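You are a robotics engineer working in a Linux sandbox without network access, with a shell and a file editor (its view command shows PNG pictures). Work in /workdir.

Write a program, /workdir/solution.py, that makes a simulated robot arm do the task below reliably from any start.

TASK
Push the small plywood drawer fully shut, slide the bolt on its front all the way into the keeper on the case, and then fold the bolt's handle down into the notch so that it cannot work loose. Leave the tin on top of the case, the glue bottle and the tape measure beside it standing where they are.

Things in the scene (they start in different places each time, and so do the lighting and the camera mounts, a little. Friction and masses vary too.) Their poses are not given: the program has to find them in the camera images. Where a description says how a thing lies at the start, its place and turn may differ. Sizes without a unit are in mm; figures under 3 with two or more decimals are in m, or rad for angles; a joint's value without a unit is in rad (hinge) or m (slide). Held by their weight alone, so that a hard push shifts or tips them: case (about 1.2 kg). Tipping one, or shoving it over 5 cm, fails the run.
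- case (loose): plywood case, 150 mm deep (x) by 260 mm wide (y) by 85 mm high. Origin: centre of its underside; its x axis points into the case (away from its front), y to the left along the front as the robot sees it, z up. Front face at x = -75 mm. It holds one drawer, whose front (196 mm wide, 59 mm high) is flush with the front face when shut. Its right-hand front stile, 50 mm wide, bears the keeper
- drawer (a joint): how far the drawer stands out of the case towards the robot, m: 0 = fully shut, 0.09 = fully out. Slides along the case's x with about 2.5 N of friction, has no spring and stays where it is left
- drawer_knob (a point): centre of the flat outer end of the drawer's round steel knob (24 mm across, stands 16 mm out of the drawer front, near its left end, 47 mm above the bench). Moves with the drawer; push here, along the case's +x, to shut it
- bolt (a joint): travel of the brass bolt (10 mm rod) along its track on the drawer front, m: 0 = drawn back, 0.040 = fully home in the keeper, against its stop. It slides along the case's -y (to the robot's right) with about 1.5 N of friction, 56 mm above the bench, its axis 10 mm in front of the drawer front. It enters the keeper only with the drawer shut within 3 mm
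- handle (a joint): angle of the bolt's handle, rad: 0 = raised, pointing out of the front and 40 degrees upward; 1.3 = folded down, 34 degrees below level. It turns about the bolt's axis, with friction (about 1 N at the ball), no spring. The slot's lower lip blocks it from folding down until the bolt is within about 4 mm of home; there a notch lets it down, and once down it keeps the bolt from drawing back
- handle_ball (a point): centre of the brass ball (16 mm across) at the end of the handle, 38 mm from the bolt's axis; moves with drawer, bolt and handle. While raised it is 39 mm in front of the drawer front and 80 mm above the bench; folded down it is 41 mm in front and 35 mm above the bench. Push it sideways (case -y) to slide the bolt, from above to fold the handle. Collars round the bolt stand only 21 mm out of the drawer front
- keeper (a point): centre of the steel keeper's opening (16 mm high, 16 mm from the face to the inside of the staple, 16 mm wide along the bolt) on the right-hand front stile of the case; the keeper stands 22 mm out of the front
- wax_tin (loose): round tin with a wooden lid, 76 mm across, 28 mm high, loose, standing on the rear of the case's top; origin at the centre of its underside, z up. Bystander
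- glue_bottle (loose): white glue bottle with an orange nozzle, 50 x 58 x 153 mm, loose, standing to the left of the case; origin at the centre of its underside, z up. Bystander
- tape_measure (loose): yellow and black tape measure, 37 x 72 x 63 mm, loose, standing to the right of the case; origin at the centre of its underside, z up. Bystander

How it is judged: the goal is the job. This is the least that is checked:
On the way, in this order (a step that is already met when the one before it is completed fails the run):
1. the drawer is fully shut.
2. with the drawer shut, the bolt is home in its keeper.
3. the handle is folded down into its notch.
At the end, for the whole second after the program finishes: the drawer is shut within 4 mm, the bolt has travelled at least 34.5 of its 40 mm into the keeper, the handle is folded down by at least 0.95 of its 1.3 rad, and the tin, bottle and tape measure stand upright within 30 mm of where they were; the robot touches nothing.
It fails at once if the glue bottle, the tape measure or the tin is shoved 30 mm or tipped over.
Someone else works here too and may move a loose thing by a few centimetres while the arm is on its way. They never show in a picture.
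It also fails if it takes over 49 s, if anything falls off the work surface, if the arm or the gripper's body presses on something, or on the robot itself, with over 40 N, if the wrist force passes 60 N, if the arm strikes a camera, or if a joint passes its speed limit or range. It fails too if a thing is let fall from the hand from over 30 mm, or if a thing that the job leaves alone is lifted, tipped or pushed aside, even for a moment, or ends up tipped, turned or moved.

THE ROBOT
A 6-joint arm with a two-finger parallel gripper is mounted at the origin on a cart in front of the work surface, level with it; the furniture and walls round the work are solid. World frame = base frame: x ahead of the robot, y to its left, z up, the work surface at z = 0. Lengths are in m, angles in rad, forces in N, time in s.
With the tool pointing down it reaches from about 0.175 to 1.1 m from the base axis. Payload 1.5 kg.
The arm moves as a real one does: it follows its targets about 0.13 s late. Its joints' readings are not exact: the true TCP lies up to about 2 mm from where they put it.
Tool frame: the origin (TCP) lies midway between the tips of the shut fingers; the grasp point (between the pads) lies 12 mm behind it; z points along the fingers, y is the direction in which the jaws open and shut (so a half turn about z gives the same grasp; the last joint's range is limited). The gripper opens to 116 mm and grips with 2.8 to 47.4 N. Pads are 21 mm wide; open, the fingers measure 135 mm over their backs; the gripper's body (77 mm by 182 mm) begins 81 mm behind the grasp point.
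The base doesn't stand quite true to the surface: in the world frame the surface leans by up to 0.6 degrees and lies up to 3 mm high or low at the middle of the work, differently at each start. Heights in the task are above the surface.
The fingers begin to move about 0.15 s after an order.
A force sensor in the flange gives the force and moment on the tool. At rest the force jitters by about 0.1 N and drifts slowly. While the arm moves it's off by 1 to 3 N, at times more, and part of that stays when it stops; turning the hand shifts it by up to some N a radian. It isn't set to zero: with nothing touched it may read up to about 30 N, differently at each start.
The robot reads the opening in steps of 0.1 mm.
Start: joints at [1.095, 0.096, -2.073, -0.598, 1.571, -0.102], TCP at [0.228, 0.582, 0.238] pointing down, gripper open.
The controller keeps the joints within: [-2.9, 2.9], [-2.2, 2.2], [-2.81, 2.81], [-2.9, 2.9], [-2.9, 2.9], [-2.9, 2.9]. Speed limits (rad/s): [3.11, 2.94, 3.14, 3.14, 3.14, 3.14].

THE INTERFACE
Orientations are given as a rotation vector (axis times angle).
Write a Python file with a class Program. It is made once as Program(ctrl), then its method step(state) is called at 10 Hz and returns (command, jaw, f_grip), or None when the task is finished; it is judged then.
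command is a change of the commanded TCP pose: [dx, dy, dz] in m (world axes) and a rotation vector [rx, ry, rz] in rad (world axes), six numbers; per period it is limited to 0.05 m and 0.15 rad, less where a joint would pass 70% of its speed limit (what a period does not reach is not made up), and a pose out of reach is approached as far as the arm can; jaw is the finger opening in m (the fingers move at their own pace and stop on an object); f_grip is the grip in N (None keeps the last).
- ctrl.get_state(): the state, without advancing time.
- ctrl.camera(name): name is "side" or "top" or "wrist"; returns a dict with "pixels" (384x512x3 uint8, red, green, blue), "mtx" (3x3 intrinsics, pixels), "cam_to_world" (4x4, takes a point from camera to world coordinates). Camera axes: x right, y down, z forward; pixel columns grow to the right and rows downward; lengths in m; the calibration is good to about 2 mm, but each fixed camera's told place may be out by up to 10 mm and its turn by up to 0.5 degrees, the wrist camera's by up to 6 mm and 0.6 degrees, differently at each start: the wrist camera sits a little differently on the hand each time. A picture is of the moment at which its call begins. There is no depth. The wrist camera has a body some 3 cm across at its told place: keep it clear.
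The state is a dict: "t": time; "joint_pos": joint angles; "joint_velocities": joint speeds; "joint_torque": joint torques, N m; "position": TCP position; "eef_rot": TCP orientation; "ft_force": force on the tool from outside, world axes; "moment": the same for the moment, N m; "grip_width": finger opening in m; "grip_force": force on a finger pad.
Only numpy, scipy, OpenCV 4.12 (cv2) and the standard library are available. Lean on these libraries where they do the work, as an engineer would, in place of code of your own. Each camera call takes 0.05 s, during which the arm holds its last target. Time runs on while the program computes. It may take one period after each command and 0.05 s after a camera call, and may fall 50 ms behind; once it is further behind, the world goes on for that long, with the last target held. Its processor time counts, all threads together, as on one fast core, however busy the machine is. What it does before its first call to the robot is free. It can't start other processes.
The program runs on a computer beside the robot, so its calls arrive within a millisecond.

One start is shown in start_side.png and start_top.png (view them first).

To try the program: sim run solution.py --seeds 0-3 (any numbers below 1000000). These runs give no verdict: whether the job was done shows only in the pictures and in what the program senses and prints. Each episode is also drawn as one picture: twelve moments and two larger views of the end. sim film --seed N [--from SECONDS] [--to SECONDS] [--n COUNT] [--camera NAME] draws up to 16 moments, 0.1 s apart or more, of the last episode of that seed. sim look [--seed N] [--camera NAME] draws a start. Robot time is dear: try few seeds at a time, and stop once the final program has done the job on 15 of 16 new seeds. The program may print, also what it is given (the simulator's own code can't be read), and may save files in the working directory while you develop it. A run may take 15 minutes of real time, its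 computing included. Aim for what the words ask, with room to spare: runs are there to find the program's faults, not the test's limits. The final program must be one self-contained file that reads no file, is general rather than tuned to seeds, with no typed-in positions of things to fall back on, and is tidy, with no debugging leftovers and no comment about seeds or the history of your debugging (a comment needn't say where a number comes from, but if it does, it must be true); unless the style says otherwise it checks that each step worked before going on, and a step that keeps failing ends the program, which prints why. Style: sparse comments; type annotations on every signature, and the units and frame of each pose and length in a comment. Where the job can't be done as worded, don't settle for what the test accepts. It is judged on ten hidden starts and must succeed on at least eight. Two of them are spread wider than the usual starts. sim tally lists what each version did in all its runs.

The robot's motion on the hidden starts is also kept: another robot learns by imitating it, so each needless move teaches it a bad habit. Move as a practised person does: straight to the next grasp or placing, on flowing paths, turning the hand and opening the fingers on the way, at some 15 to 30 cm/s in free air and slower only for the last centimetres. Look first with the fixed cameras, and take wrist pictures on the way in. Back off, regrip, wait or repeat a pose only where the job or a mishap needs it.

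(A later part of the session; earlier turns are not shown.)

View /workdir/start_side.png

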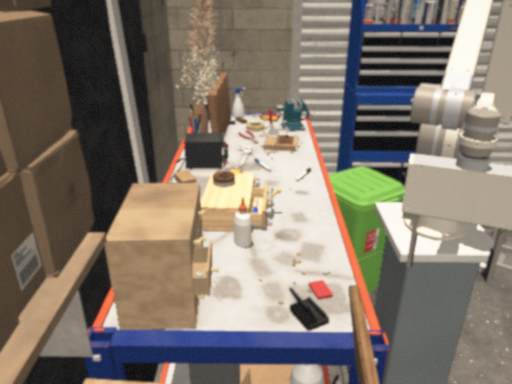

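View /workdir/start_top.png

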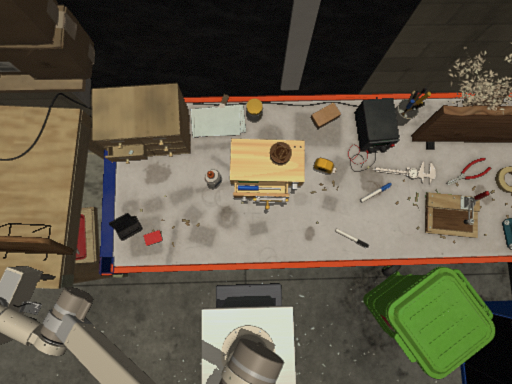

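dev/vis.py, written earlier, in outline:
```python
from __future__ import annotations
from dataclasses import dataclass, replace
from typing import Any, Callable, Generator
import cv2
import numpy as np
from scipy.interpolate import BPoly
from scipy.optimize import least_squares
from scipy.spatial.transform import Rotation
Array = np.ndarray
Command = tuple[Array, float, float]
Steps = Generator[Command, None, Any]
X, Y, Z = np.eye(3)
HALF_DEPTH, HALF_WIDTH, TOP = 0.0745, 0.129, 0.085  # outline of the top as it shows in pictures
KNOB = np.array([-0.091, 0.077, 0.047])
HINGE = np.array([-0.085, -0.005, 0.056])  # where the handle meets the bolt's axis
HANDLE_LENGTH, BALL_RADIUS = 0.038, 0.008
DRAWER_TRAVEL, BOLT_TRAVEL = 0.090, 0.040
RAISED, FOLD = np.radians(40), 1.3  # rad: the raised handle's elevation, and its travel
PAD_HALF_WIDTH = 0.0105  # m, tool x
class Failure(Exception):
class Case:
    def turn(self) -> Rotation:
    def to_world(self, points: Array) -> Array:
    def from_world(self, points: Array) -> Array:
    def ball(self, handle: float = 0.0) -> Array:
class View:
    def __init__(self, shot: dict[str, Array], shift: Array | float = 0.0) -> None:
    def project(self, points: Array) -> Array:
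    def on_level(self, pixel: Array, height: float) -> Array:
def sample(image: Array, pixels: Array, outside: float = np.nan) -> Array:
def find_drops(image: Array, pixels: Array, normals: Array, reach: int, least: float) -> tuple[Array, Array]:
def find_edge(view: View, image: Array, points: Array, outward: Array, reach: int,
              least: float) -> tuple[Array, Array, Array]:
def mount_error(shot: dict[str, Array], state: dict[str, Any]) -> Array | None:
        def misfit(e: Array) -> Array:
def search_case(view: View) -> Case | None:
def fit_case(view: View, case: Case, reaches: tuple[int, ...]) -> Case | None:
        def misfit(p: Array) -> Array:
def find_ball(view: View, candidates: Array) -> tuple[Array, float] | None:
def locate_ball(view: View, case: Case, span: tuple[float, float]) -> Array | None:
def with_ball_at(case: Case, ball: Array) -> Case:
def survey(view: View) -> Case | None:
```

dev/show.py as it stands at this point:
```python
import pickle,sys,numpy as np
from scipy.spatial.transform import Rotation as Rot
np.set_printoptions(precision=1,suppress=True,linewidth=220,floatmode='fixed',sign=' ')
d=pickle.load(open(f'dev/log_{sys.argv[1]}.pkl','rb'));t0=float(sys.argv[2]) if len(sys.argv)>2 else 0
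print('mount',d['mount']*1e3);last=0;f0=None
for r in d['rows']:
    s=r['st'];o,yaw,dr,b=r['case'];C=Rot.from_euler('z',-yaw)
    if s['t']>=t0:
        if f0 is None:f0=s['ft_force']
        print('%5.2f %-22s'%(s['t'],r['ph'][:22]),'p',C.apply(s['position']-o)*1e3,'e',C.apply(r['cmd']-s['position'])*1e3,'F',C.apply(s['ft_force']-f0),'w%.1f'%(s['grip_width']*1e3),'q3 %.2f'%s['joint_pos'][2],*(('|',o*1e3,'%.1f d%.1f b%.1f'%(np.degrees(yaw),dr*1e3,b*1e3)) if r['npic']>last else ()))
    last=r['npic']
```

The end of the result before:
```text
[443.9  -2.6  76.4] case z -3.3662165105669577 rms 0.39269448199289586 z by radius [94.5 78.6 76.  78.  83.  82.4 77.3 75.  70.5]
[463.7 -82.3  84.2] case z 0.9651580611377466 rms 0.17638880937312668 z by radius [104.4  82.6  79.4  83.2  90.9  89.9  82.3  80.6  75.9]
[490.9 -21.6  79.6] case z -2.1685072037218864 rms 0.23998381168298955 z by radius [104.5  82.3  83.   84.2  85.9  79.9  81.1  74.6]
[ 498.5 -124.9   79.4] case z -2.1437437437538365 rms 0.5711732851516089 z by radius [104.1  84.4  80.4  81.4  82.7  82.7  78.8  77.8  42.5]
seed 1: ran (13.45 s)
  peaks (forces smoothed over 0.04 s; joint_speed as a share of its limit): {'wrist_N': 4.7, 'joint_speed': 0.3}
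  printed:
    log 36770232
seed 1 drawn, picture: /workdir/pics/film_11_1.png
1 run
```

```bash
cd /workdir; python3 dev/show.py 36770232 1.5
cat > dev/pics.py <<'E'
import pickle,sys,cv2,numpy as np
d=pickle.load(open(f'dev/log_{sys.argv[1]}.pkl','rb'));t0=float(sys.argv[2]);t1=float(sys.argv[3]) if len(sys.argv)>3 else 99
P=[p for p in d['pics'] if p[0]=='wrist' and t0<=p[1]['t']<=t1]
P=[P[i] for i in np.linspace(0,len(P)-1,16).round().astype(int)]
I=[cv2.putText(p[2]['pixels'][:330,:,::-1].copy(),'%.2f'%p[1]['t'],(5,20),0,.6,(0,0,255),2) for p in P]
cv2.imwrite('dev/W.png',np.vstack([np.hstack(I[i:i+4]) for i in range(0,16,4)]))
E
python3 dev/pics.py 36770232 2
```

View /workdir/dev/W.png

```text
mount [ 1.8  3.3  3.1]
 1.50 approach               p [-290.4  275.5  193.0] e [ 18.1 -33.7 -15.4] F [ 0.0  0.0  0.0] w49.6 q3 -2.64 | [636.6 -19.7   0.0] -5.0 d35.0 b-2.5
 1.65 approach               p [-272.5  241.5  180.5] e [ 15.5 -25.8 -13.3] F [-2.1  2.3 -1.0] w30.0 q3 -2.69
 1.75 approach               p [-258.7  222.5  175.2] e [ 16.8 -32.4 -19.8] F [-1.8  1.6 -0.2] w16.9 q3 -2.70 | [636.6 -19.7   0.0] -5.0 d35.0 b-2.5
 1.90 approach               p [-242.0  190.3  158.4] e [ 14.8 -24.8 -16.3] F [-1.4  1.5  0.1] w1.4 q3 -2.73
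 2.00 approach               p [-229.4  172.0  150.4] e [ 15.1 -27.8 -22.1] F [-1.9  1.5 -0.5] w0.5 q3 -2.73 | [636.6 -19.7   0.0] -5.0 d35.0 b-2.5
 2.15 approach               p [-215.6  144.0  130.3] e [ 13.0 -18.2 -16.0] F [-1.9  2.6 -1.3] w0.5 q3 -2.73
 2.25 approach               p [-209.1  129.7  119.1] e [ 16.7 -18.9 -18.9] F [-1.0  1.9 -0.9] w0.5 q3 -2.73 | [636.6 -19.7   0.0] -5.0 d35.0 b-2.5
 2.40 approach               p [-198.1  110.2  100.3] e [ 14.6 -11.4 -13.7] F [-2.0  0.5  0.3] w0.5 q3 -2.71
 2.50 approach               p [-196.2  113.6   91.5] e [ 14.5 -11.2 -17.7] F [-1.7  1.8 -0.0] w0.5 q3 -2.70 | [640.7 -33.7  -0.0] -5.4 d36.3 b-3.8
 2.65 approach               p [-186.6  101.6   74.9] e [ 13.9 -12.1 -12.3] F [-2.1  1.8  0.0] w0.5 q3 -2.68
 2.75 approach               p [-179.6   92.7   67.0] e [ 16.2 -12.6 -13.6] F [-2.1  0.8  0.8] w0.5 q3 -2.67 | [640.7 -33.7  -0.0] -5.4 d36.3 b-3.8
 2.90 approach               p [-168.0   80.7   55.0] e [11.1 -2.2 -8.1] F [-2.8  0.9 -1.0] w0.5 q3 -2.64
 3.00 approach               p [-161.2   79.6   50.3] e [10.0 -0.9 -6.5] F [-3.2  0.6 -0.6] w0.5 q3 -2.62 | [641.0 -34.5  -0.0] -5.4 d36.7 b-4.5
 3.15 push                   p [-152.0   79.3   45.3] e [ 2.5 -1.3 -1.7] F [-1.5  1.2 -0.5] w0.5 q3 -2.60
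 3.25 push                   p [-149.4   79.1   45.2] e [ 6.9 -1.2 -1.7] F [-2.0  1.6 -1.5] w0.5 q3 -2.60 | [641.0 -34.5  -0.0] -5.4 d36.7 b-4.5
 3.40 push                   p [-141.8   78.7   46.2] e [ 6.3 -0.7 -2.6] F [-2.2  0.7 -0.2] w0.5 q3 -2.58
 3.50 push                   p [-137.3   78.6   45.4] e [ 8.1 -0.7 -1.9] F [-7.5  2.2  1.8] w0.5 q3 -2.57 | [641.6 -34.6  -0.0] -5.4 d36.2 b-4.5
 3.65 push                   p [-128.5   78.3   45.1] e [ 7.0 -0.3 -1.5] F [-5.3  3.0  0.6] w0.5 q3 -2.55
 3.75 push                   p [-123.4   78.0   44.6] e [ 8.5 -0.1 -1.0] F [-4.6  3.2  1.7] w0.5 q3 -2.54 | [642.0 -34.7  -0.0] -5.4 d22.4 b-4.7
 3.90 push                   p [-114.3   77.6   44.4] e [ 4.6  0.3 -0.9] F [-5.6  3.7 -0.4] w0.5 q3 -2.52
 4.00 push                   p [-110.9   77.5   44.3] e [ 4.1  0.4 -0.8] F [-5.5  4.1 -0.2] w0.5 q3 -2.51 | [642.3 -34.8  -0.0] -5.4 d9.7 b-4.7
 4.15 push                   p [-106.4   77.0   44.2] e [ 2.0  0.9 -0.7] F [-4.5  3.5 -0.8] w0.5 q3 -2.50
 4.25 push                   p [-104.9   77.0   44.2] e [ 1.7  0.9 -0.7] F [-5.0  2.1 -0.6] w0.5 q3 -2.50 | [642.4 -34.8  -0.0] -5.5 d3.8 b-4.9
 4.40 push                   p [-102.9   77.3   44.2] e [ 1.1  0.7 -0.7] F [-5.1 -0.0 -0.6] w0.5 q3 -2.49
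 4.50 push                   p [-102.7   77.2   44.2] e [ 1.3  0.3 -0.6] F [-4.8  0.5 -0.1] w0.5 q3 -2.49 | [642.9 -34.7  -0.0] -5.7 d1.5 b-4.9
 4.65 push                   p [-101.1   77.5   44.2] e [ 1.7  0.4 -0.6] F [-4.7 -0.2 -0.6] w0.5 q3 -2.49
 4.75 push                   p [-101.4   77.1   44.2] e [ 1.6 -0.0 -0.6] F [-4.7  1.0 -0.7] w0.5 q3 -2.49 | [643.8 -34.7  -0.0] -6.1 d0.6 b-5.0
 4.90 push                   p [-100.2   77.1   44.2] e [ 2.4  0.5 -0.6] F [-5.1  0.4 -0.8] w0.5 q3 -2.48 | [644.3 -34.7  -0.0] -6.3 d-1.0 b-4.9
 5.05 push                   p [-100.0   77.0   44.2] e [ 0.1 -0.4 -0.7] F [-4.9  1.0 -1.7] w0.5 q3 -2.48 | [645.8 -34.8  -0.0] -6.8 d-0.6 b-4.6
 5.20 push                   p [-100.0   77.0   44.2] e [-0.3 -0.5 -0.7] F [-4.7  1.1 -2.0] w0.5 q3 -2.48 | [646.1 -34.9  -0.0] -6.9 d-0.6 b-4.8
 5.35 transfer               p [-100.0   77.0   44.2] e [-0.3 -0.5 -0.7] F [-4.6  1.0 -2.0] w0.5 q3 -2.48
 5.45 transfer               p [-100.0   77.0   44.2] e [-4.9 -0.8  3.1] F [-4.8  0.8 -2.0] w0.5 q3 -2.48
 5.55 transfer               p [-100.8   76.8   46.3] e [-12.7  -2.8   9.2] F [-0.8  1.1 -1.0] w0.5 q3 -2.48
 5.65 transfer               p [-107.7   73.9   53.6] e [-16.2  -6.6  14.9] F [-0.9  1.4 -2.4] w0.5 q3 -2.50
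 5.75 transfer               p [-118.3   68.3   64.9] e [-13.7 -10.5  16.4] F [-2.0  3.2 -1.6] w0.5 q3 -2.53
 5.85 transfer               p [-127.0   59.8   78.6] e [-10.6 -14.0  14.9] F [-2.3  1.4 -0.7] w3.3 q3 -2.55
 5.95 transfer               p [-132.7   48.7   92.0] e [ -7.5 -17.6  11.9] F [-3.5  1.7 -0.9] w14.7 q3 -2.57 | [645.9 -34.5  -0.0] -6.8 d-1.2 b-4.4
 6.10 transfer               p [-136.2   34.9  107.1] e [ -1.3 -20.5   1.4] F [-2.8  2.7  1.0] w34.1 q3 -2.58
 6.20 transfer               p [-137.1   21.2  111.3] e [  6.1 -18.9  -6.7] F [-2.8  2.9  1.7] w39.2 q3 -2.58 | [647.0 -33.3  -2.6] -6.8 d-0.5 b-2.9
 6.35 transfer               p [-134.6    5.2  103.6] e [ 11.0  -6.8 -10.8] F [-3.2  1.1 -0.1] w40.0 q3 -2.58
 6.45 transfer               p [-127.8    0.7   95.6] e [  9.5  -3.1 -11.0] F [-1.6  1.3  0.4] w40.0 q3 -2.56 | [647.1 -33.3  -2.5] -6.8 d-0.6 b-3.1
 6.60 transfer               p [-121.3   -1.8   82.4] e [ 6.8 -0.7 -3.9] F [-2.1  1.7 -0.1] w40.0 q3 -2.54
 6.70 transfer               p [-117.1   -2.0   79.2] e [ 5.1 -0.2 -4.8] F [-3.1  0.3  1.1] w40.0 q3 -2.54 | [647.1 -33.3  -2.5] -6.8 d-0.3 b-3.2
 6.85 transfer               p [-112.6   -2.2   74.7] e [ 1.6  0.3 -2.6] F [-2.3  2.1  0.2] w40.0 q3 -2.52
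 6.95 grip                   p [-111.3   -2.4   73.3] e [ 0.9  0.6 -2.3] F [-2.5  1.9  0.7] w40.0 q3 -2.52
 7.05 grip                   p [-110.6   -2.5   72.2] e [ 0.2  0.6 -1.2] F [-1.7  1.4  0.2] w40.0 q3 -2.52
 7.15 grip                   p [-110.3   -2.5   71.9] e [-0.1  0.6 -0.8] F [-2.2  1.5  0.9] w37.2 q3 -2.52
 7.25 grip                   p [-110.2   -2.5   72.0] e [-0.2  0.7 -0.9] F [-2.5  1.4  0.7] w25.9 q3 -2.52
 7.35 grip                   p [-110.2   -2.5   72.0] e [-0.2  0.6 -1.0] F [-2.9  1.4  0.9] w15.3 q3 -2.52
 7.45 slide                  p [-110.2   -2.5   72.0] e [-0.2  0.6 -1.0] F [-2.3  2.2  0.8] w15.3 q3 -2.52 | [647.1 -33.3  -2.5] -6.8 d-0.2 b-2.9
 7.60 slide                  p [-110.2   -2.5   72.0] e [-0.2 -4.4 -1.0] F [-2.5  2.4  0.8] w15.3 q3 -2.52
 7.70 slide                  p [-110.1   -3.1   72.0] e [-0.3 -8.8 -1.0] F [-4.2  3.4  1.4] w15.3 q3 -2.52
 7.80 slide                  p [-109.7   -7.4   72.0] e [-0.7 -9.5 -1.0] F [-4.7  3.6  2.0] w15.3 q3 -2.52
 7.90 slide                  p [-109.2  -13.5   72.0] e [-1.2 -8.4 -1.0] F [-4.1  3.7  0.6] w15.3 q3 -2.52
 8.00 slide                  p [-108.8  -19.6   72.1] e [-1.6 -7.3 -1.0] F [-4.0  4.2  0.8] w15.3 q3 -2.52
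 8.10 slide                  p [-108.4  -25.3   72.1] e [-1.9 -6.1 -1.0] F [-4.0  3.8  0.2] w15.3 q3 -2.52
 8.20 slide                  p [-108.2  -30.2   72.1] e [-2.2 -4.4 -1.1] F [-3.3  4.5 -1.0] w15.3 q3 -2.52
 8.30 slide                  p [-108.2  -33.8   72.1] e [-2.1 -3.1 -1.1] F [-0.5  3.6 -0.7] w15.3 q3 -2.52
 8.40 slide                  p [-108.6  -36.3   72.0] e [-1.7 -2.3 -0.9] F [ 0.8  3.5 -0.2] w15.3 q3 -2.52
 8.50 slide                  p [-109.3  -38.0   71.6] e [-1.1 -1.9 -0.5] F [ 0.8  3.5 -0.2] w15.3 q3 -2.52
 8.60 slide                  p [-109.8  -39.2   71.3] e [-0.6 -1.9 -0.2] F [-0.1  4.0 -0.5] w15.3 q3 -2.52
 8.70 slide                  p [-110.1  -40.3   71.2] e [-0.3 -2.0 -0.2] F [ 0.2  3.5 -1.4] w15.3 q3 -2.52
 8.80 slide                  p [-110.3  -41.4   71.5] e [-0.1 -2.0 -0.4] F [-0.2  4.0 -3.1] w15.3 q3 -2.52
 8.90 slide                  p [-110.4  -42.6   71.7] e [ 0.0 -2.1 -0.7] F [-1.3  3.8 -1.8] w15.3 q3 -2.52
 9.00 slide                  p [-110.3  -43.8   72.0] e [-0.1 -2.0 -0.9] F [-1.5  3.8 -1.7] w15.3 q3 -2.52 | [647.1 -33.3  -2.5] -6.8 d-0.2 b-2.9
 9.15 slide                  p [-110.2  -45.4   72.2] e [-0.2 -0.5 -1.1] F [-1.3  3.8 -1.5] w15.3 q3 -2.52 | [647.1 -33.3  -2.5] -6.8 d-0.2 b-2.9
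 9.30 fold                   p [-110.2  -45.5   72.1] e [-0.1 -0.4 -1.1] F [-1.4  3.7 -0.1] w15.3 q3 -2.52
 9.40 fold                   p [-110.2  -45.5   72.1] e [-0.7 -0.4 -1.8] F [-1.2  3.5 -0.6] w15.3 q3 -2.52
 9.50 fold                   p [-110.2  -45.5   72.1] e [-2.3 -0.4 -4.0] F [-1.2  3.8 -0.5] w15.3 q3 -2.52
 9.60 fold                   p [-110.6  -45.4   71.9] e [-4.1 -0.4 -7.2] F [ 0.6  3.2  0.3] w15.3 q3 -2.53
 9.70 fold                   p [-112.4  -45.6   69.2] e [-4.4 -0.3 -9.1] F [-3.1  3.2  4.3] w15.3 q3 -2.53
 9.80 fold                   p [-115.7  -45.7   63.2] e [-2.7 -0.2 -8.7] F [-2.9  1.5  3.9] w15.3 q3 -2.53
 9.90 fold                   p [-118.0  -45.7   56.7] e [-1.2 -0.1 -8.3] F [-3.2  1.5  2.5] w15.3 q3 -2.53
10.00 fold                   p [-119.6  -45.7   50.2] e [ 0.6 -0.2 -7.8] F [ 1.3  1.3  1.8] w15.3 q3 -2.53
10.10 fold                   p [-121.8  -45.5   43.0] e [ 3.8 -0.4 -6.4] F [ 1.4  0.3  2.1] w15.3 q3 -2.53
10.20 fold                   p [-121.8  -45.3   36.7] e [ 5.5 -0.6 -4.8] F [-1.2  1.8  3.2] w15.3 q3 -2.53
10.30 fold                   p [-120.1  -45.4   31.4] e [ 5.6 -0.5 -3.2] F [-3.3  2.6  1.5] w15.3 q3 -2.52
10.40 fold                   p [-117.8  -45.8   27.7] e [ 4.7 -0.1 -1.8] F [-4.7  2.8  0.5] w15.3 q3 -2.52
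10.50 release                p [-115.2  -46.1   25.8] e [ 2.6  0.3 -0.7] F [-4.6  2.7  0.5] w15.3 q3 -2.51 | [647.1 -33.3  -2.5] -6.8 d-0.2 b-2.9
10.65 release                p [-113.1  -46.4   25.4] e [ 0.5  0.6 -0.3] F [-4.7  2.3 -0.5] w15.3 q3 -2.51 | [647.1 -33.3  -2.5] -6.8 d-0.2 b-2.9
10.80 release                p [-112.0  -46.6   26.3] e [-0.6  0.8 -1.2] F [-2.6  1.7  0.6] w23.5 q3 -2.50 | [647.1 -33.3  -2.5] -6.8 d-0.2 b-2.9
10.95 leave                  p [-111.6  -46.7   26.5] e [-1.0  0.8 -1.4] F [-2.1  1.9  0.8] w38.5 q3 -2.50 | [647.1 -33.3  -2.5] -6.8 d-0.2 b-2.9
11.10 leave                  p [-111.6  -45.9   26.5] e [-4.5  0.1  3.5] F [-2.1  1.7  0.5] w40.0 q3 -2.50
11.20 leave                  p [-111.1  -46.0   30.2] e [-12.0   0.1   9.6] F [-1.6  1.5  0.4] w40.0 q3 -2.51 | [647.1 -33.3  -2.5] -6.8 d-0.2 b-2.9
11.35 leave                  p [-120.2  -44.7   41.7] e [-12.9  -1.2  12.3] F [-1.4  2.6 -0.2] w40.0 q3 -2.53
11.45 leave                  p [-128.8  -43.4   51.8] e [-12.9  -2.5  14.0] F [-1.6  1.2 -0.4] w40.0 q3 -2.56 | [647.1 -33.3  -2.5] -6.8 d-0.2 b-2.9
11.60 leave                  p [-139.2  -42.9   68.9] e [-9.5 -3.0  6.8] F [-3.0  1.8  0.5] w40.0 q3 -2.59
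11.70 leave                  p [-144.7  -42.9   76.0] e [-9.4 -3.0  7.3] F [-2.5  1.3 -0.6] w40.0 q3 -2.60 | [647.1 -33.3  -2.5] -6.8 d-0.2 b-2.9
11.85 leave                  p [-151.8  -43.0   86.2] e [-6.3 -2.8  2.6] F [-2.4  1.3  1.5] w40.0 q3 -2.62
11.95 leave                  p [-155.7  -43.7   89.3] e [-4.9 -2.1  3.1] F [-1.7  1.3  0.7] w40.0 q3 -2.63 | [647.1 -33.3  -2.5] -6.8 d-0.2 b-2.9
12.10 leave                  p [-159.9  -44.8   93.8] e [-2.7 -1.0  1.3] F [-1.6  2.1 -0.2] w40.0 q3 -2.64 | [647.1 -33.3  -2.5] -6.8 d-0.2 b-2.9
```

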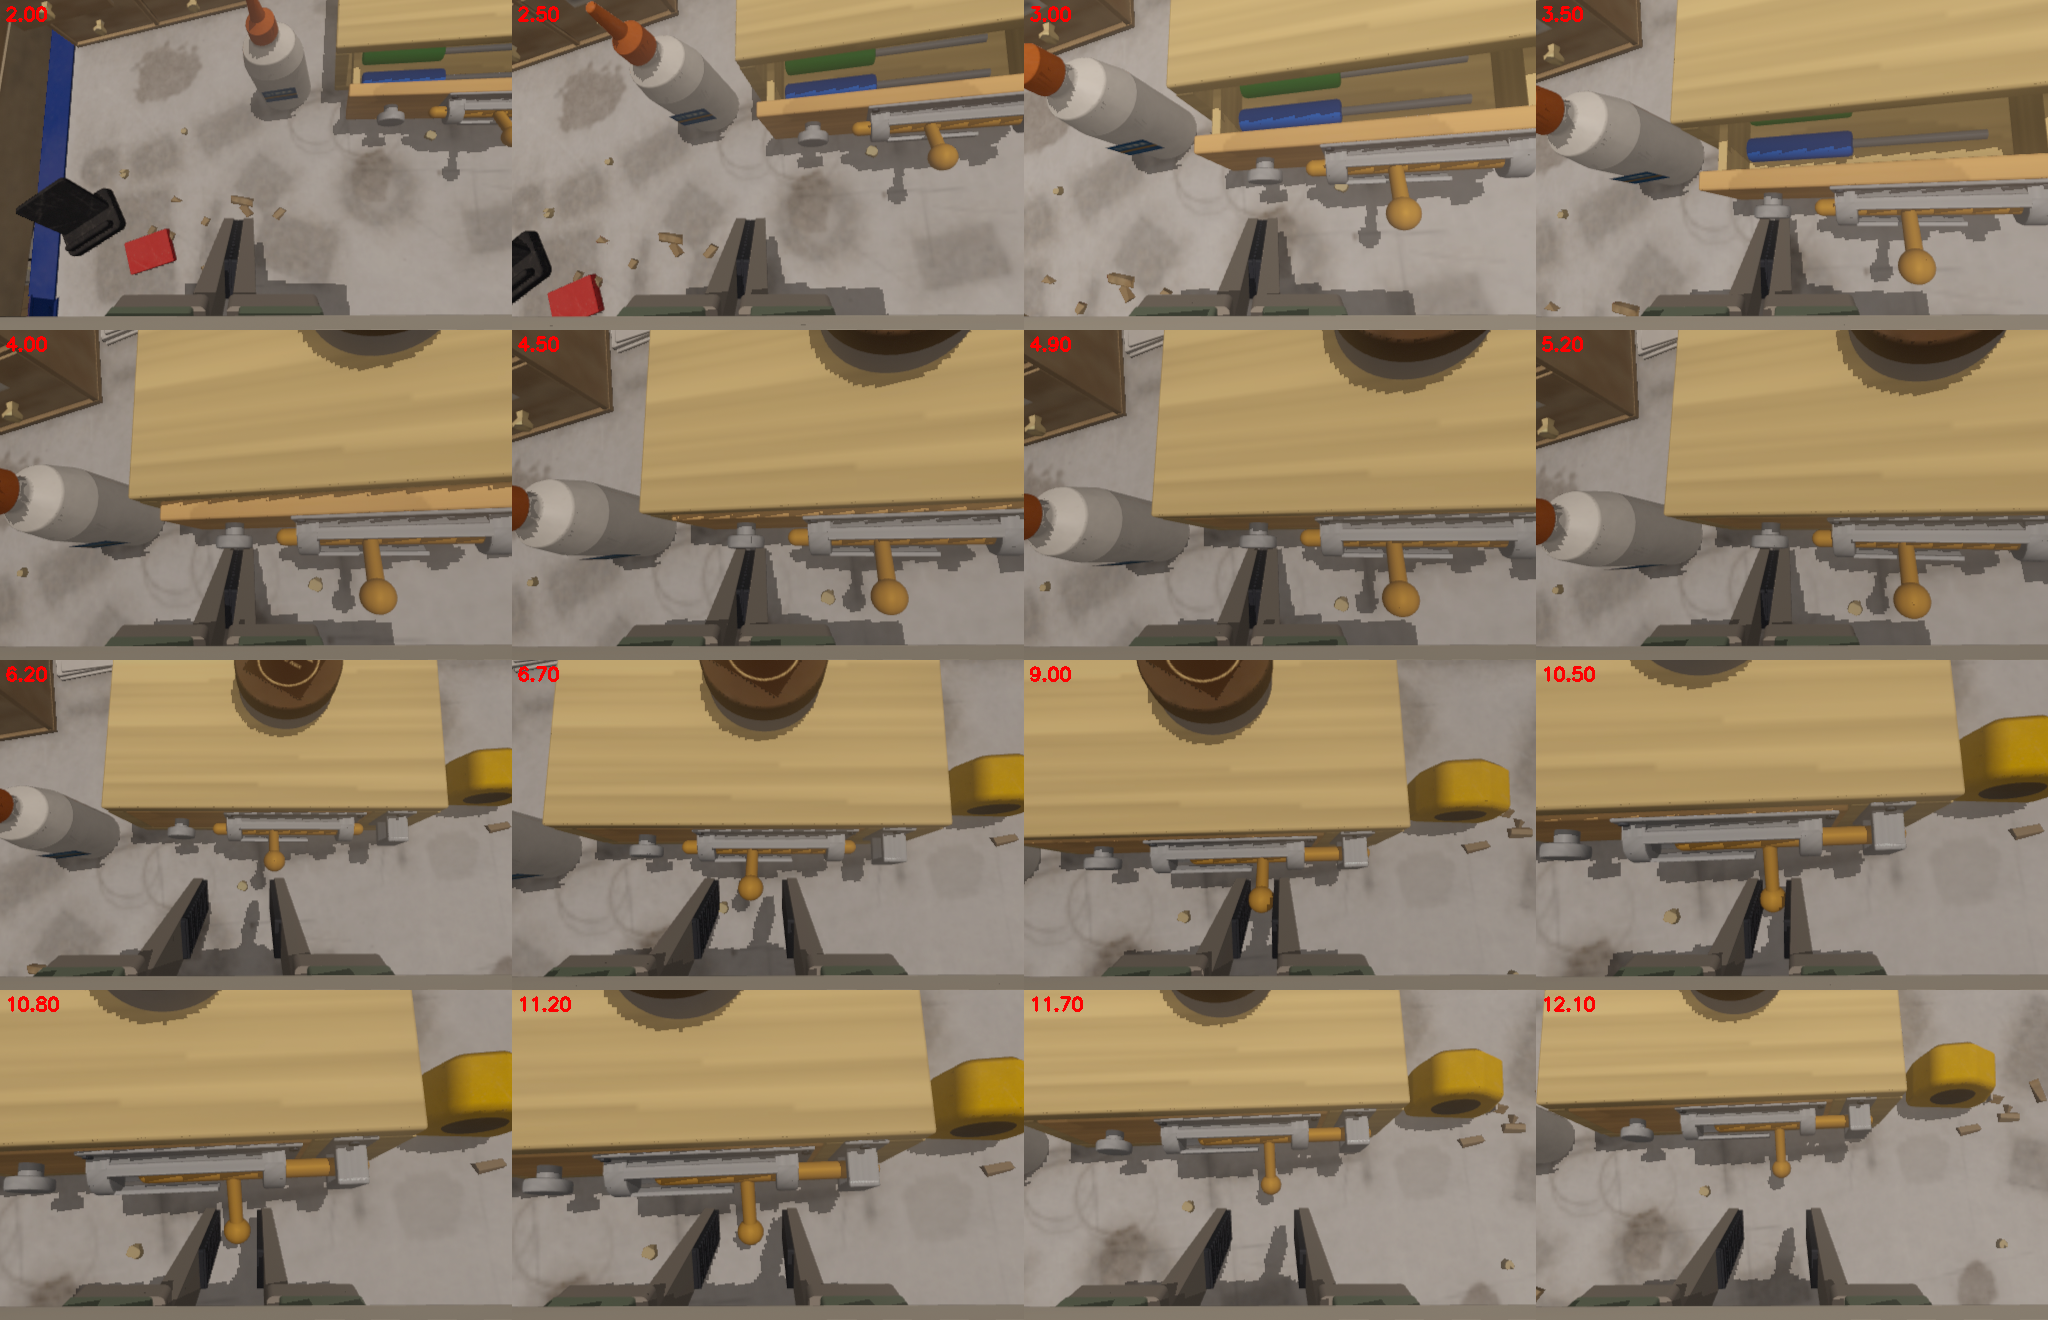

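```bash
cd /workdir; cat > dev/orth.py <<'E'
import pickle,sys,cv2,numpy as np
from vis import *
d=pickle.load(open(f'dev/log_{sys.argv[1]}.pkl','rb'));t0=float(sys.argv[2]);t1=float(sys.argv[3])
P=[p for p in d['pics'] if p[0]=='wrist' and t0<=p[1]['t']<=t1]
r=[r for r in d['rows'] if r['st']['t']>=t0][0];c=Case(*r['case']);I=[]
g=np.mgrid[-65:-105:-.25,140:-70:-.25,85:86].transpose(1,2,3,0)[:,:,0]*1e-3
for _,s,p in P:
    v=View(p,Rotation.from_rotvec(s['eef_rot']).apply(d['mount']))
    im=cv2.remap(p['pixels'][...,::-1].copy(),v.project(c.to_world(g)).astype(np.float32),None,cv2.INTER_CUBIC)
    im[38,::8]=(0,0,255);I.append(cv2.putText(im,'%.2f'%s['t'],(55,20),0,.6,(0,0,255),2))
if len(I)%2:I.append(I[0]*0)
n=len(I)//2
cv2.imwrite('dev/W.png',np.hstack([np.vstack(I[:n]),np.vstack(I[n:])]))
E
python3 dev/orth.py 36770232 2.7 6.0; sim tally
```

View /workdir/dev/W.png

```text
version 1, dev/cap.py: 6 runs, on seeds 0-5; peak wrist force 0 N, highest fall 0 mm, largest shift of a thing to be left alone 0 mm
version 2, dev/cap2.py: 4 runs, on seeds 1-4; peak wrist force 1 N, highest fall 0 mm, largest shift of a thing to be left alone 0 mm
version 3, dev/try.py: 1 runs, on seeds 1; peak wrist force 5 N, highest fall 0 mm, largest shift of a thing to be left alone 6 mm
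The program as it stands hasn't run.
```

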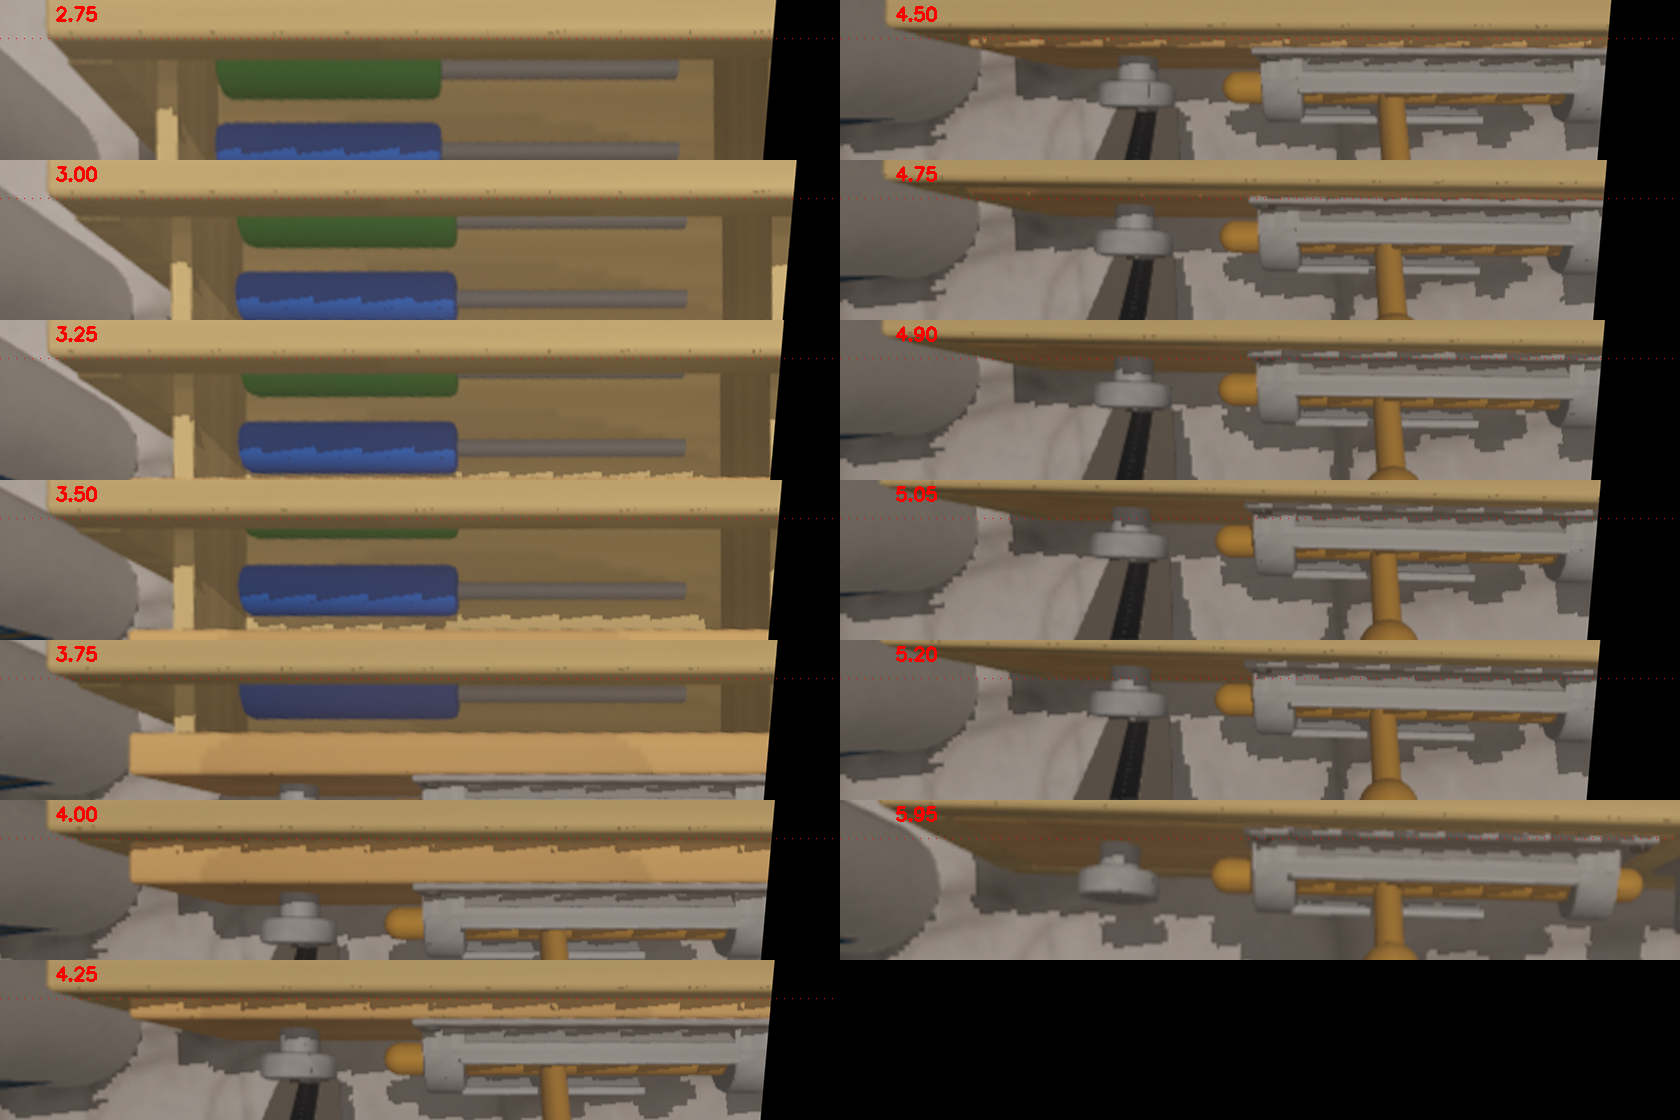

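```bash
cd /workdir; cat > dev/post.py <<'E'
import pickle,sys,cv2,numpy as np
from vis import *
np.set_printoptions(precision=1,suppress=True,linewidth=220,floatmode='fixed',sign=' ')
d=pickle.load(open(f'dev/log_{sys.argv[1]}.pkl','rb'));t0=float(sys.argv[2])
r=[r for r in d['rows'] if r['st']['t']>=t0][0];c=Case(*r['case'])
for n,s,p in d['pics']:
    if n!='wrist' or s['t']<t0: continue
    R=Rotation.from_rotvec(s['eef_rot']);v=View(p,R.apply(d['mount']));c=fit_case(v,c,(12,5,3)) or c
    z=0.0804 if c.from_world(s['position'])[2]>0.06 and c.from_world(s['position'])[0]>-0.125 or s['t']<8 else 0.0346
    cand=c.to_world(np.mgrid[-.125:-.105:.002,-.055:.01:.002,0:1].reshape(3,-1).T+z*Z)
    b=find_ball(v,cand)
    print('%.2f'%s['t'],c.origin*1e3,'%.2f'%np.degrees(c.yaw),'tcp',c.from_world(s['position'])*1e3,b and (c.from_world(v.on_level(b[0],cand[0,2]))*1e3, c.from_world(v.place+v.axes@np.linalg.solve(v.mtx,np.append(b[0],1))*b[1])[2]*1e3,b[0]))
E
python3 dev/post.py 36770232 6
```

```text
6.20 [647.0 -33.3  -2.6] -6.82 tcp [-137.1   21.2  111.3] (array([-113.4,   -2.1,   80.4]), np.float64(75.30609862294475), array([ 273.9,  200.1]))
6.45 [647.1 -33.4  -2.5] -6.82 tcp [-127.8    0.7   95.6] (array([-113.5,   -1.9,   80.4]), np.float64(76.63535048231368), array([ 243.6,  211.1]))
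6.70 [647.1 -33.3  -2.5] -6.81 tcp [-117.2   -2.0   79.2] (array([-113.8,   -1.8,   80.4]), np.float64(76.50783229767792), array([ 238.0,  227.4]))
7.45 [647.1 -33.3  -2.6] -6.83 tcp [-110.2   -2.5   72.0] (array([-113.9,   -2.1,   80.4]), np.float64(79.05849677036709), array([ 236.7,  239.4]))
9.00 [647.4 -36.2  -2.6] -5.28 tcp [-111.9  -37.9   72.0] (array([-115.6,  -37.4,   80.4]), np.float64(79.24653639841458), array([ 236.7,  239.1]))
9.15 [647.0 -36.9  -2.5] -4.91 tcp [-111.8  -38.0   72.2] (array([-115.4,  -37.5,   80.4]), np.float64(79.62018859220764), array([ 236.7,  239.1]))
10.50 [646.9 -37.4  -2.5] -4.73 tcp [-117.0  -37.8   25.8] (array([-120.0,  -37.1,   34.6]), np.float64(37.76243649023634), array([ 236.4,  238.3]))
10.65 [642.0 -36.9  -2.6] -4.12 tcp [-110.4  -37.1   25.4] (array([-113.4,  -36.4,   34.6]), np.float64(37.65013906829139), array([ 236.5,  238.3]))
10.80 [647.4 -37.5  -2.5] -4.58 tcp [-114.4  -38.0   26.3] (array([-118.5,  -37.4,   34.6]), np.float64(34.85536142276673), array([ 236.7,  240.1]))
10.95 [642.2 -36.9  -2.6] -4.10 tcp [-109.0  -37.3   26.5] (array([-113.6,  -36.5,   34.6]), np.float64(33.30919139998704), array([ 236.5,  240.7]))
11.20 [647.4 -37.5  -2.5] -4.58 tcp [-113.4  -37.4   30.2] (array([-118.5,  -37.4,   34.6]), np.float64(33.02293798589928), array([ 238.0,  241.3]))
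11.45 [647.4 -37.6  -2.5] -4.57 tcp [-131.1  -34.0   51.8] (array([-118.1,  -37.4,   34.6]), np.float64(31.512269758189895), array([ 244.1,  213.2]))
11.70 [647.4 -37.7  -2.5] -4.58 tcp [-147.0  -32.8   76.0] (array([-117.8,  -37.4,   34.6]), np.float64(28.89582678423302), array([ 246.3,  193.9]))
11.95 [647.4 -37.7  -2.4] -4.58 tcp [-157.9  -33.2   89.1] (array([-117.6,  -37.5,   34.6]), np.float64(28.70787683547591), array([ 246.1,  182.2]))
12.10 [647.3 -37.7  -2.2] -4.60 tcp [-162.1  -34.3   93.5] (array([-117.5,  -37.6,   34.6]), np.float64(27.49904066208888), array([ 244.9,  178.0]))
```

```bash
cd /workdir; cat > dev/o2.py <<'E'
import pickle,sys,cv2,numpy as np
from vis import *
d=pickle.load(open(f'dev/log_36770232.pkl','rb'));I=[]
c=Case(*d['rows'][-1]['case'])
g=np.mgrid[-65:-135:-.2,100:-140:-.16,52:53].transpose(1,2,3,0)[:,:,0]*1e-3
for n,s,p in d['pics']:
  if n=='wrist' and round(s['t'],2) in(6.7,9.15,11.2,11.7):
    v=View(p,Rotation.from_rotvec(s['eef_rot']).apply(d['mount']));c=fit_case(v,c,(12,5,3))
    im=cv2.remap(p['pixels'][...,::-1].copy(),v.project(c.to_world(g)).astype(np.float32),None,cv2.INTER_CUBIC)
    for y in range(100,-140,-10):
        u=int((100-y)/.16);im[:,u][::6]=(0,0,255);cv2.putText(im,str(y),(u,15),0,.45,(0,0,255))
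    I.append(im)
cv2.imwrite('dev/W.png',np.vstack(I))
E
python3 dev/o2.py
```

View /workdir/dev/W.png

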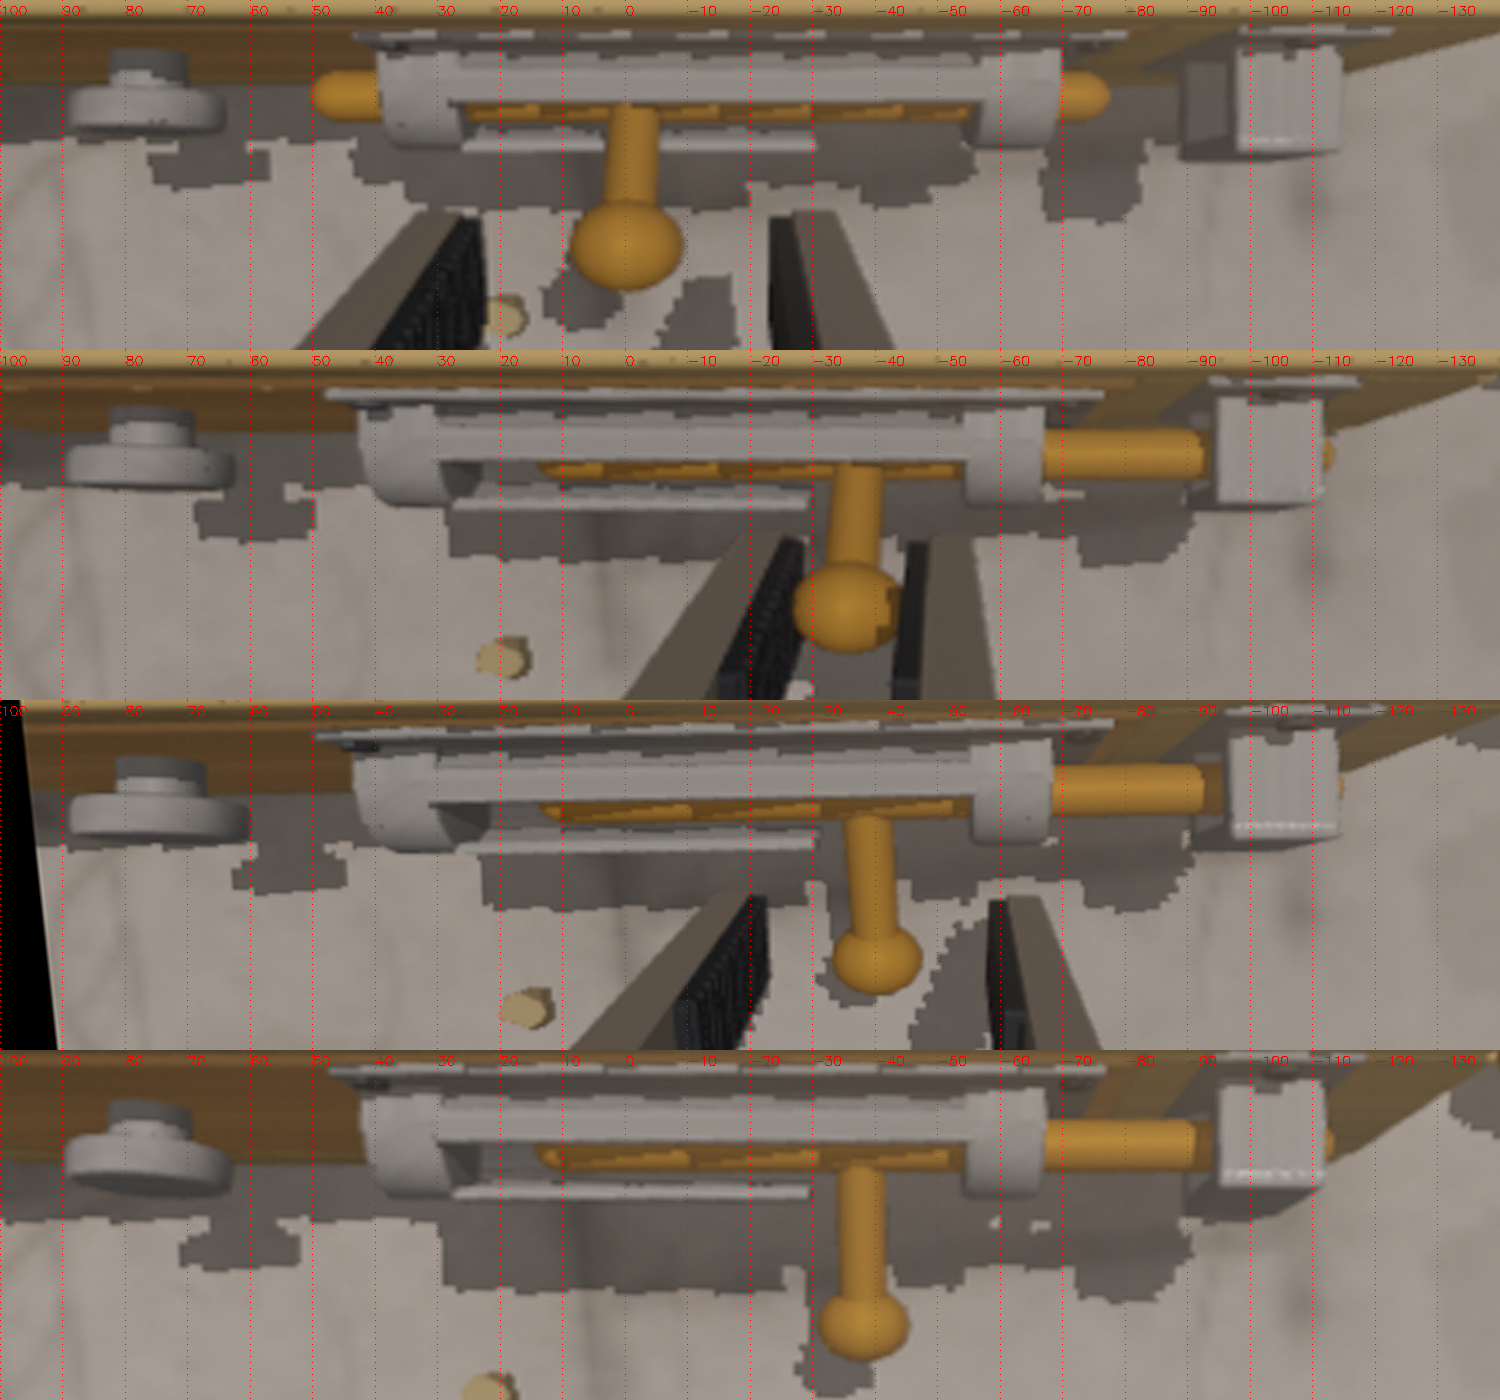

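```bash
cd /workdir; cat > dev/reach.py <<'E'
import numpy as np
exec(open('dev/vis.py').read()+open('dev/mot.py').read())
def q3(p,R):
    z=R.apply(Z);w=p-0.2413*z;a=np.arctan2(w[1],w[0])-np.arcsin(0.0639/np.hypot(w[0],w[1]))
    n=np.array([-np.sin(a),np.cos(a),0]);z4=np.cross(z,n);z4/=np.linalg.norm(z4)
    v=w-0.1685*z4-0.0639*n-0.287*Z
    return -np.arccos(np.clip((v@v-.4728**2-.4937**2)/(2*.4728*.4937),-1,1))
p0=np.array([0.2274,0.5816,0.2377]);r0=Rotation.from_rotvec([2.594,1.7709,-0.0022])
if __name__=='__main__':
  print(q3(p0,r0))
  for x in(.54,.57,.6,.63,.66):
    for y,yaw in((-.13,-30),(-.13,30),(0.03,-30),(0.03,30),(-.05,0)):
        c=Case(np.array([x,y,0]),np.radians(yaw),0.07);k=KNOB-c.drawer*X;out=[]
        for pitch in np.radians([20,15,10,5,0,-5,-10]):
            R=hand_turn(c,pitch,ROLL);b=bezier(p0,*(c.to_world(k+np.array([[-0.03, 0.02, 0.15], [-0.05, 0, 0.01], [-0.012, 0, 0.005]]))-R.apply(.0105*X)))
            P=b(np.linspace(0,1,40));L=np.append(0,np.linalg.norm(np.diff(P,axis=0),axis=1).cumsum());L/=L[-1]
            out.append(min(q3(p,blend(r0,hand_turn(c,pitch,ROLL*np.clip((s-.6)/.35,0,1)),s/.75)) for p,s in zip(P,L)))
        print(x,y,yaw,'r %.3f'%np.hypot(*c.to_world(k-.05*X)[:2]),'rmin %.3f'%np.hypot(*P[:,:2].T).min(),np.round(out,2),'ball',round(q3(c.to_world(np.array([-.145,.02,.11])),hand_turn(c,PITCH)),2))
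E
python3 dev/reach.py
```

```text
-2.073764679611267
0.54 -0.13 -30 r 0.398 rmin 0.398 [-2.83 -2.82 -2.8  -2.77 -2.73 -2.69 -2.64] ball -2.75
0.54 -0.13 30 r 0.361 rmin 0.295 [-2.96 -2.91 -2.86 -2.82 -2.77 -2.72 -2.68] ball -2.66
0.54 0.03 -30 r 0.444 rmin 0.451 [-2.7  -2.7  -2.69 -2.68 -2.66 -2.63 -2.61] ball -2.69
0.54 0.03 30 r 0.319 rmin 0.315 [-2.97 -2.92 -2.87 -2.82 -2.77 -2.71 -2.66] ball -2.79
0.54 -0.05 0 r 0.330 rmin 0.334 [-2.99 -2.95 -2.91 -2.86 -2.8  -2.75 -2.69] ball -2.84
0.57 -0.13 -30 r 0.428 rmin 0.422 [-2.78 -2.76 -2.74 -2.71 -2.67 -2.63 -2.58] ball -2.69
0.57 -0.13 30 r 0.387 rmin 0.317 [-2.93 -2.88 -2.83 -2.78 -2.74 -2.69 -2.64] ball -2.6
0.57 0.03 -30 r 0.471 rmin 0.477 [-2.65 -2.64 -2.63 -2.62 -2.6  -2.57 -2.54] ball -2.63
0.57 0.03 30 r 0.349 rmin 0.341 [-2.92 -2.87 -2.82 -2.77 -2.72 -2.66 -2.61] ball -2.73
0.57 -0.05 0 r 0.360 rmin 0.360 [-2.93 -2.89 -2.85 -2.8  -2.75 -2.69 -2.63] ball -2.77
0.6 -0.13 -30 r 0.458 rmin 0.445 [-2.72 -2.7  -2.68 -2.64 -2.61 -2.57 -2.52] ball -2.62
0.6 -0.13 30 r 0.415 rmin 0.338 [-2.89 -2.85 -2.8  -2.75 -2.7  -2.65 -2.6 ] ball -2.55
0.6 0.03 -30 r 0.499 rmin 0.502 [-2.6  -2.59 -2.58 -2.56 -2.54 -2.51 -2.48] ball -2.56
0.6 0.03 30 r 0.379 rmin 0.366 [-2.87 -2.83 -2.77 -2.72 -2.67 -2.62 -2.56] ball -2.66
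0.6 -0.05 0 r 0.390 rmin 0.386 [-2.87 -2.83 -2.79 -2.74 -2.69 -2.63 -2.58] ball -2.71
0.63 -0.13 -30 r 0.488 rmin 0.465 [-2.66 -2.64 -2.62 -2.58 -2.55 -2.51 -2.46] ball -2.56
0.63 -0.13 30 r 0.442 rmin 0.358 [-2.86 -2.81 -2.76 -2.71 -2.67 -2.62 -2.57] ball -2.49
0.63 0.03 -30 r 0.526 rmin 0.524 [-2.54 -2.53 -2.52 -2.5  -2.48 -2.45 -2.42] ball -2.5
0.63 0.03 30 r 0.409 rmin 0.389 [-2.83 -2.78 -2.73 -2.68 -2.62 -2.57 -2.51] ball -2.6
0.63 -0.05 0 r 0.420 rmin 0.410 [-2.81 -2.78 -2.73 -2.68 -2.63 -2.58 -2.52] ball -2.64
0.66 -0.13 -30 r 0.517 rmin 0.484 [-2.61 -2.59 -2.56 -2.53 -2.49 -2.45 -2.4 ] ball -2.49
0.66 -0.13 30 r 0.470 rmin 0.378 [-2.82 -2.77 -2.73 -2.68 -2.63 -2.58 -2.53] ball -2.43
0.66 0.03 -30 r 0.554 rmin 0.542 [-2.49 -2.47 -2.46 -2.44 -2.41 -2.39 -2.35] ball -2.44
0.66 0.03 30 r 0.439 rmin 0.412 [-2.78 -2.73 -2.68 -2.63 -2.58 -2.52 -2.47] ball -2.53
0.66 -0.05 0 r 0.450 rmin 0.433 [-2.76 -2.72 -2.68 -2.63 -2.58 -2.52 -2.47] ball -2.58
```

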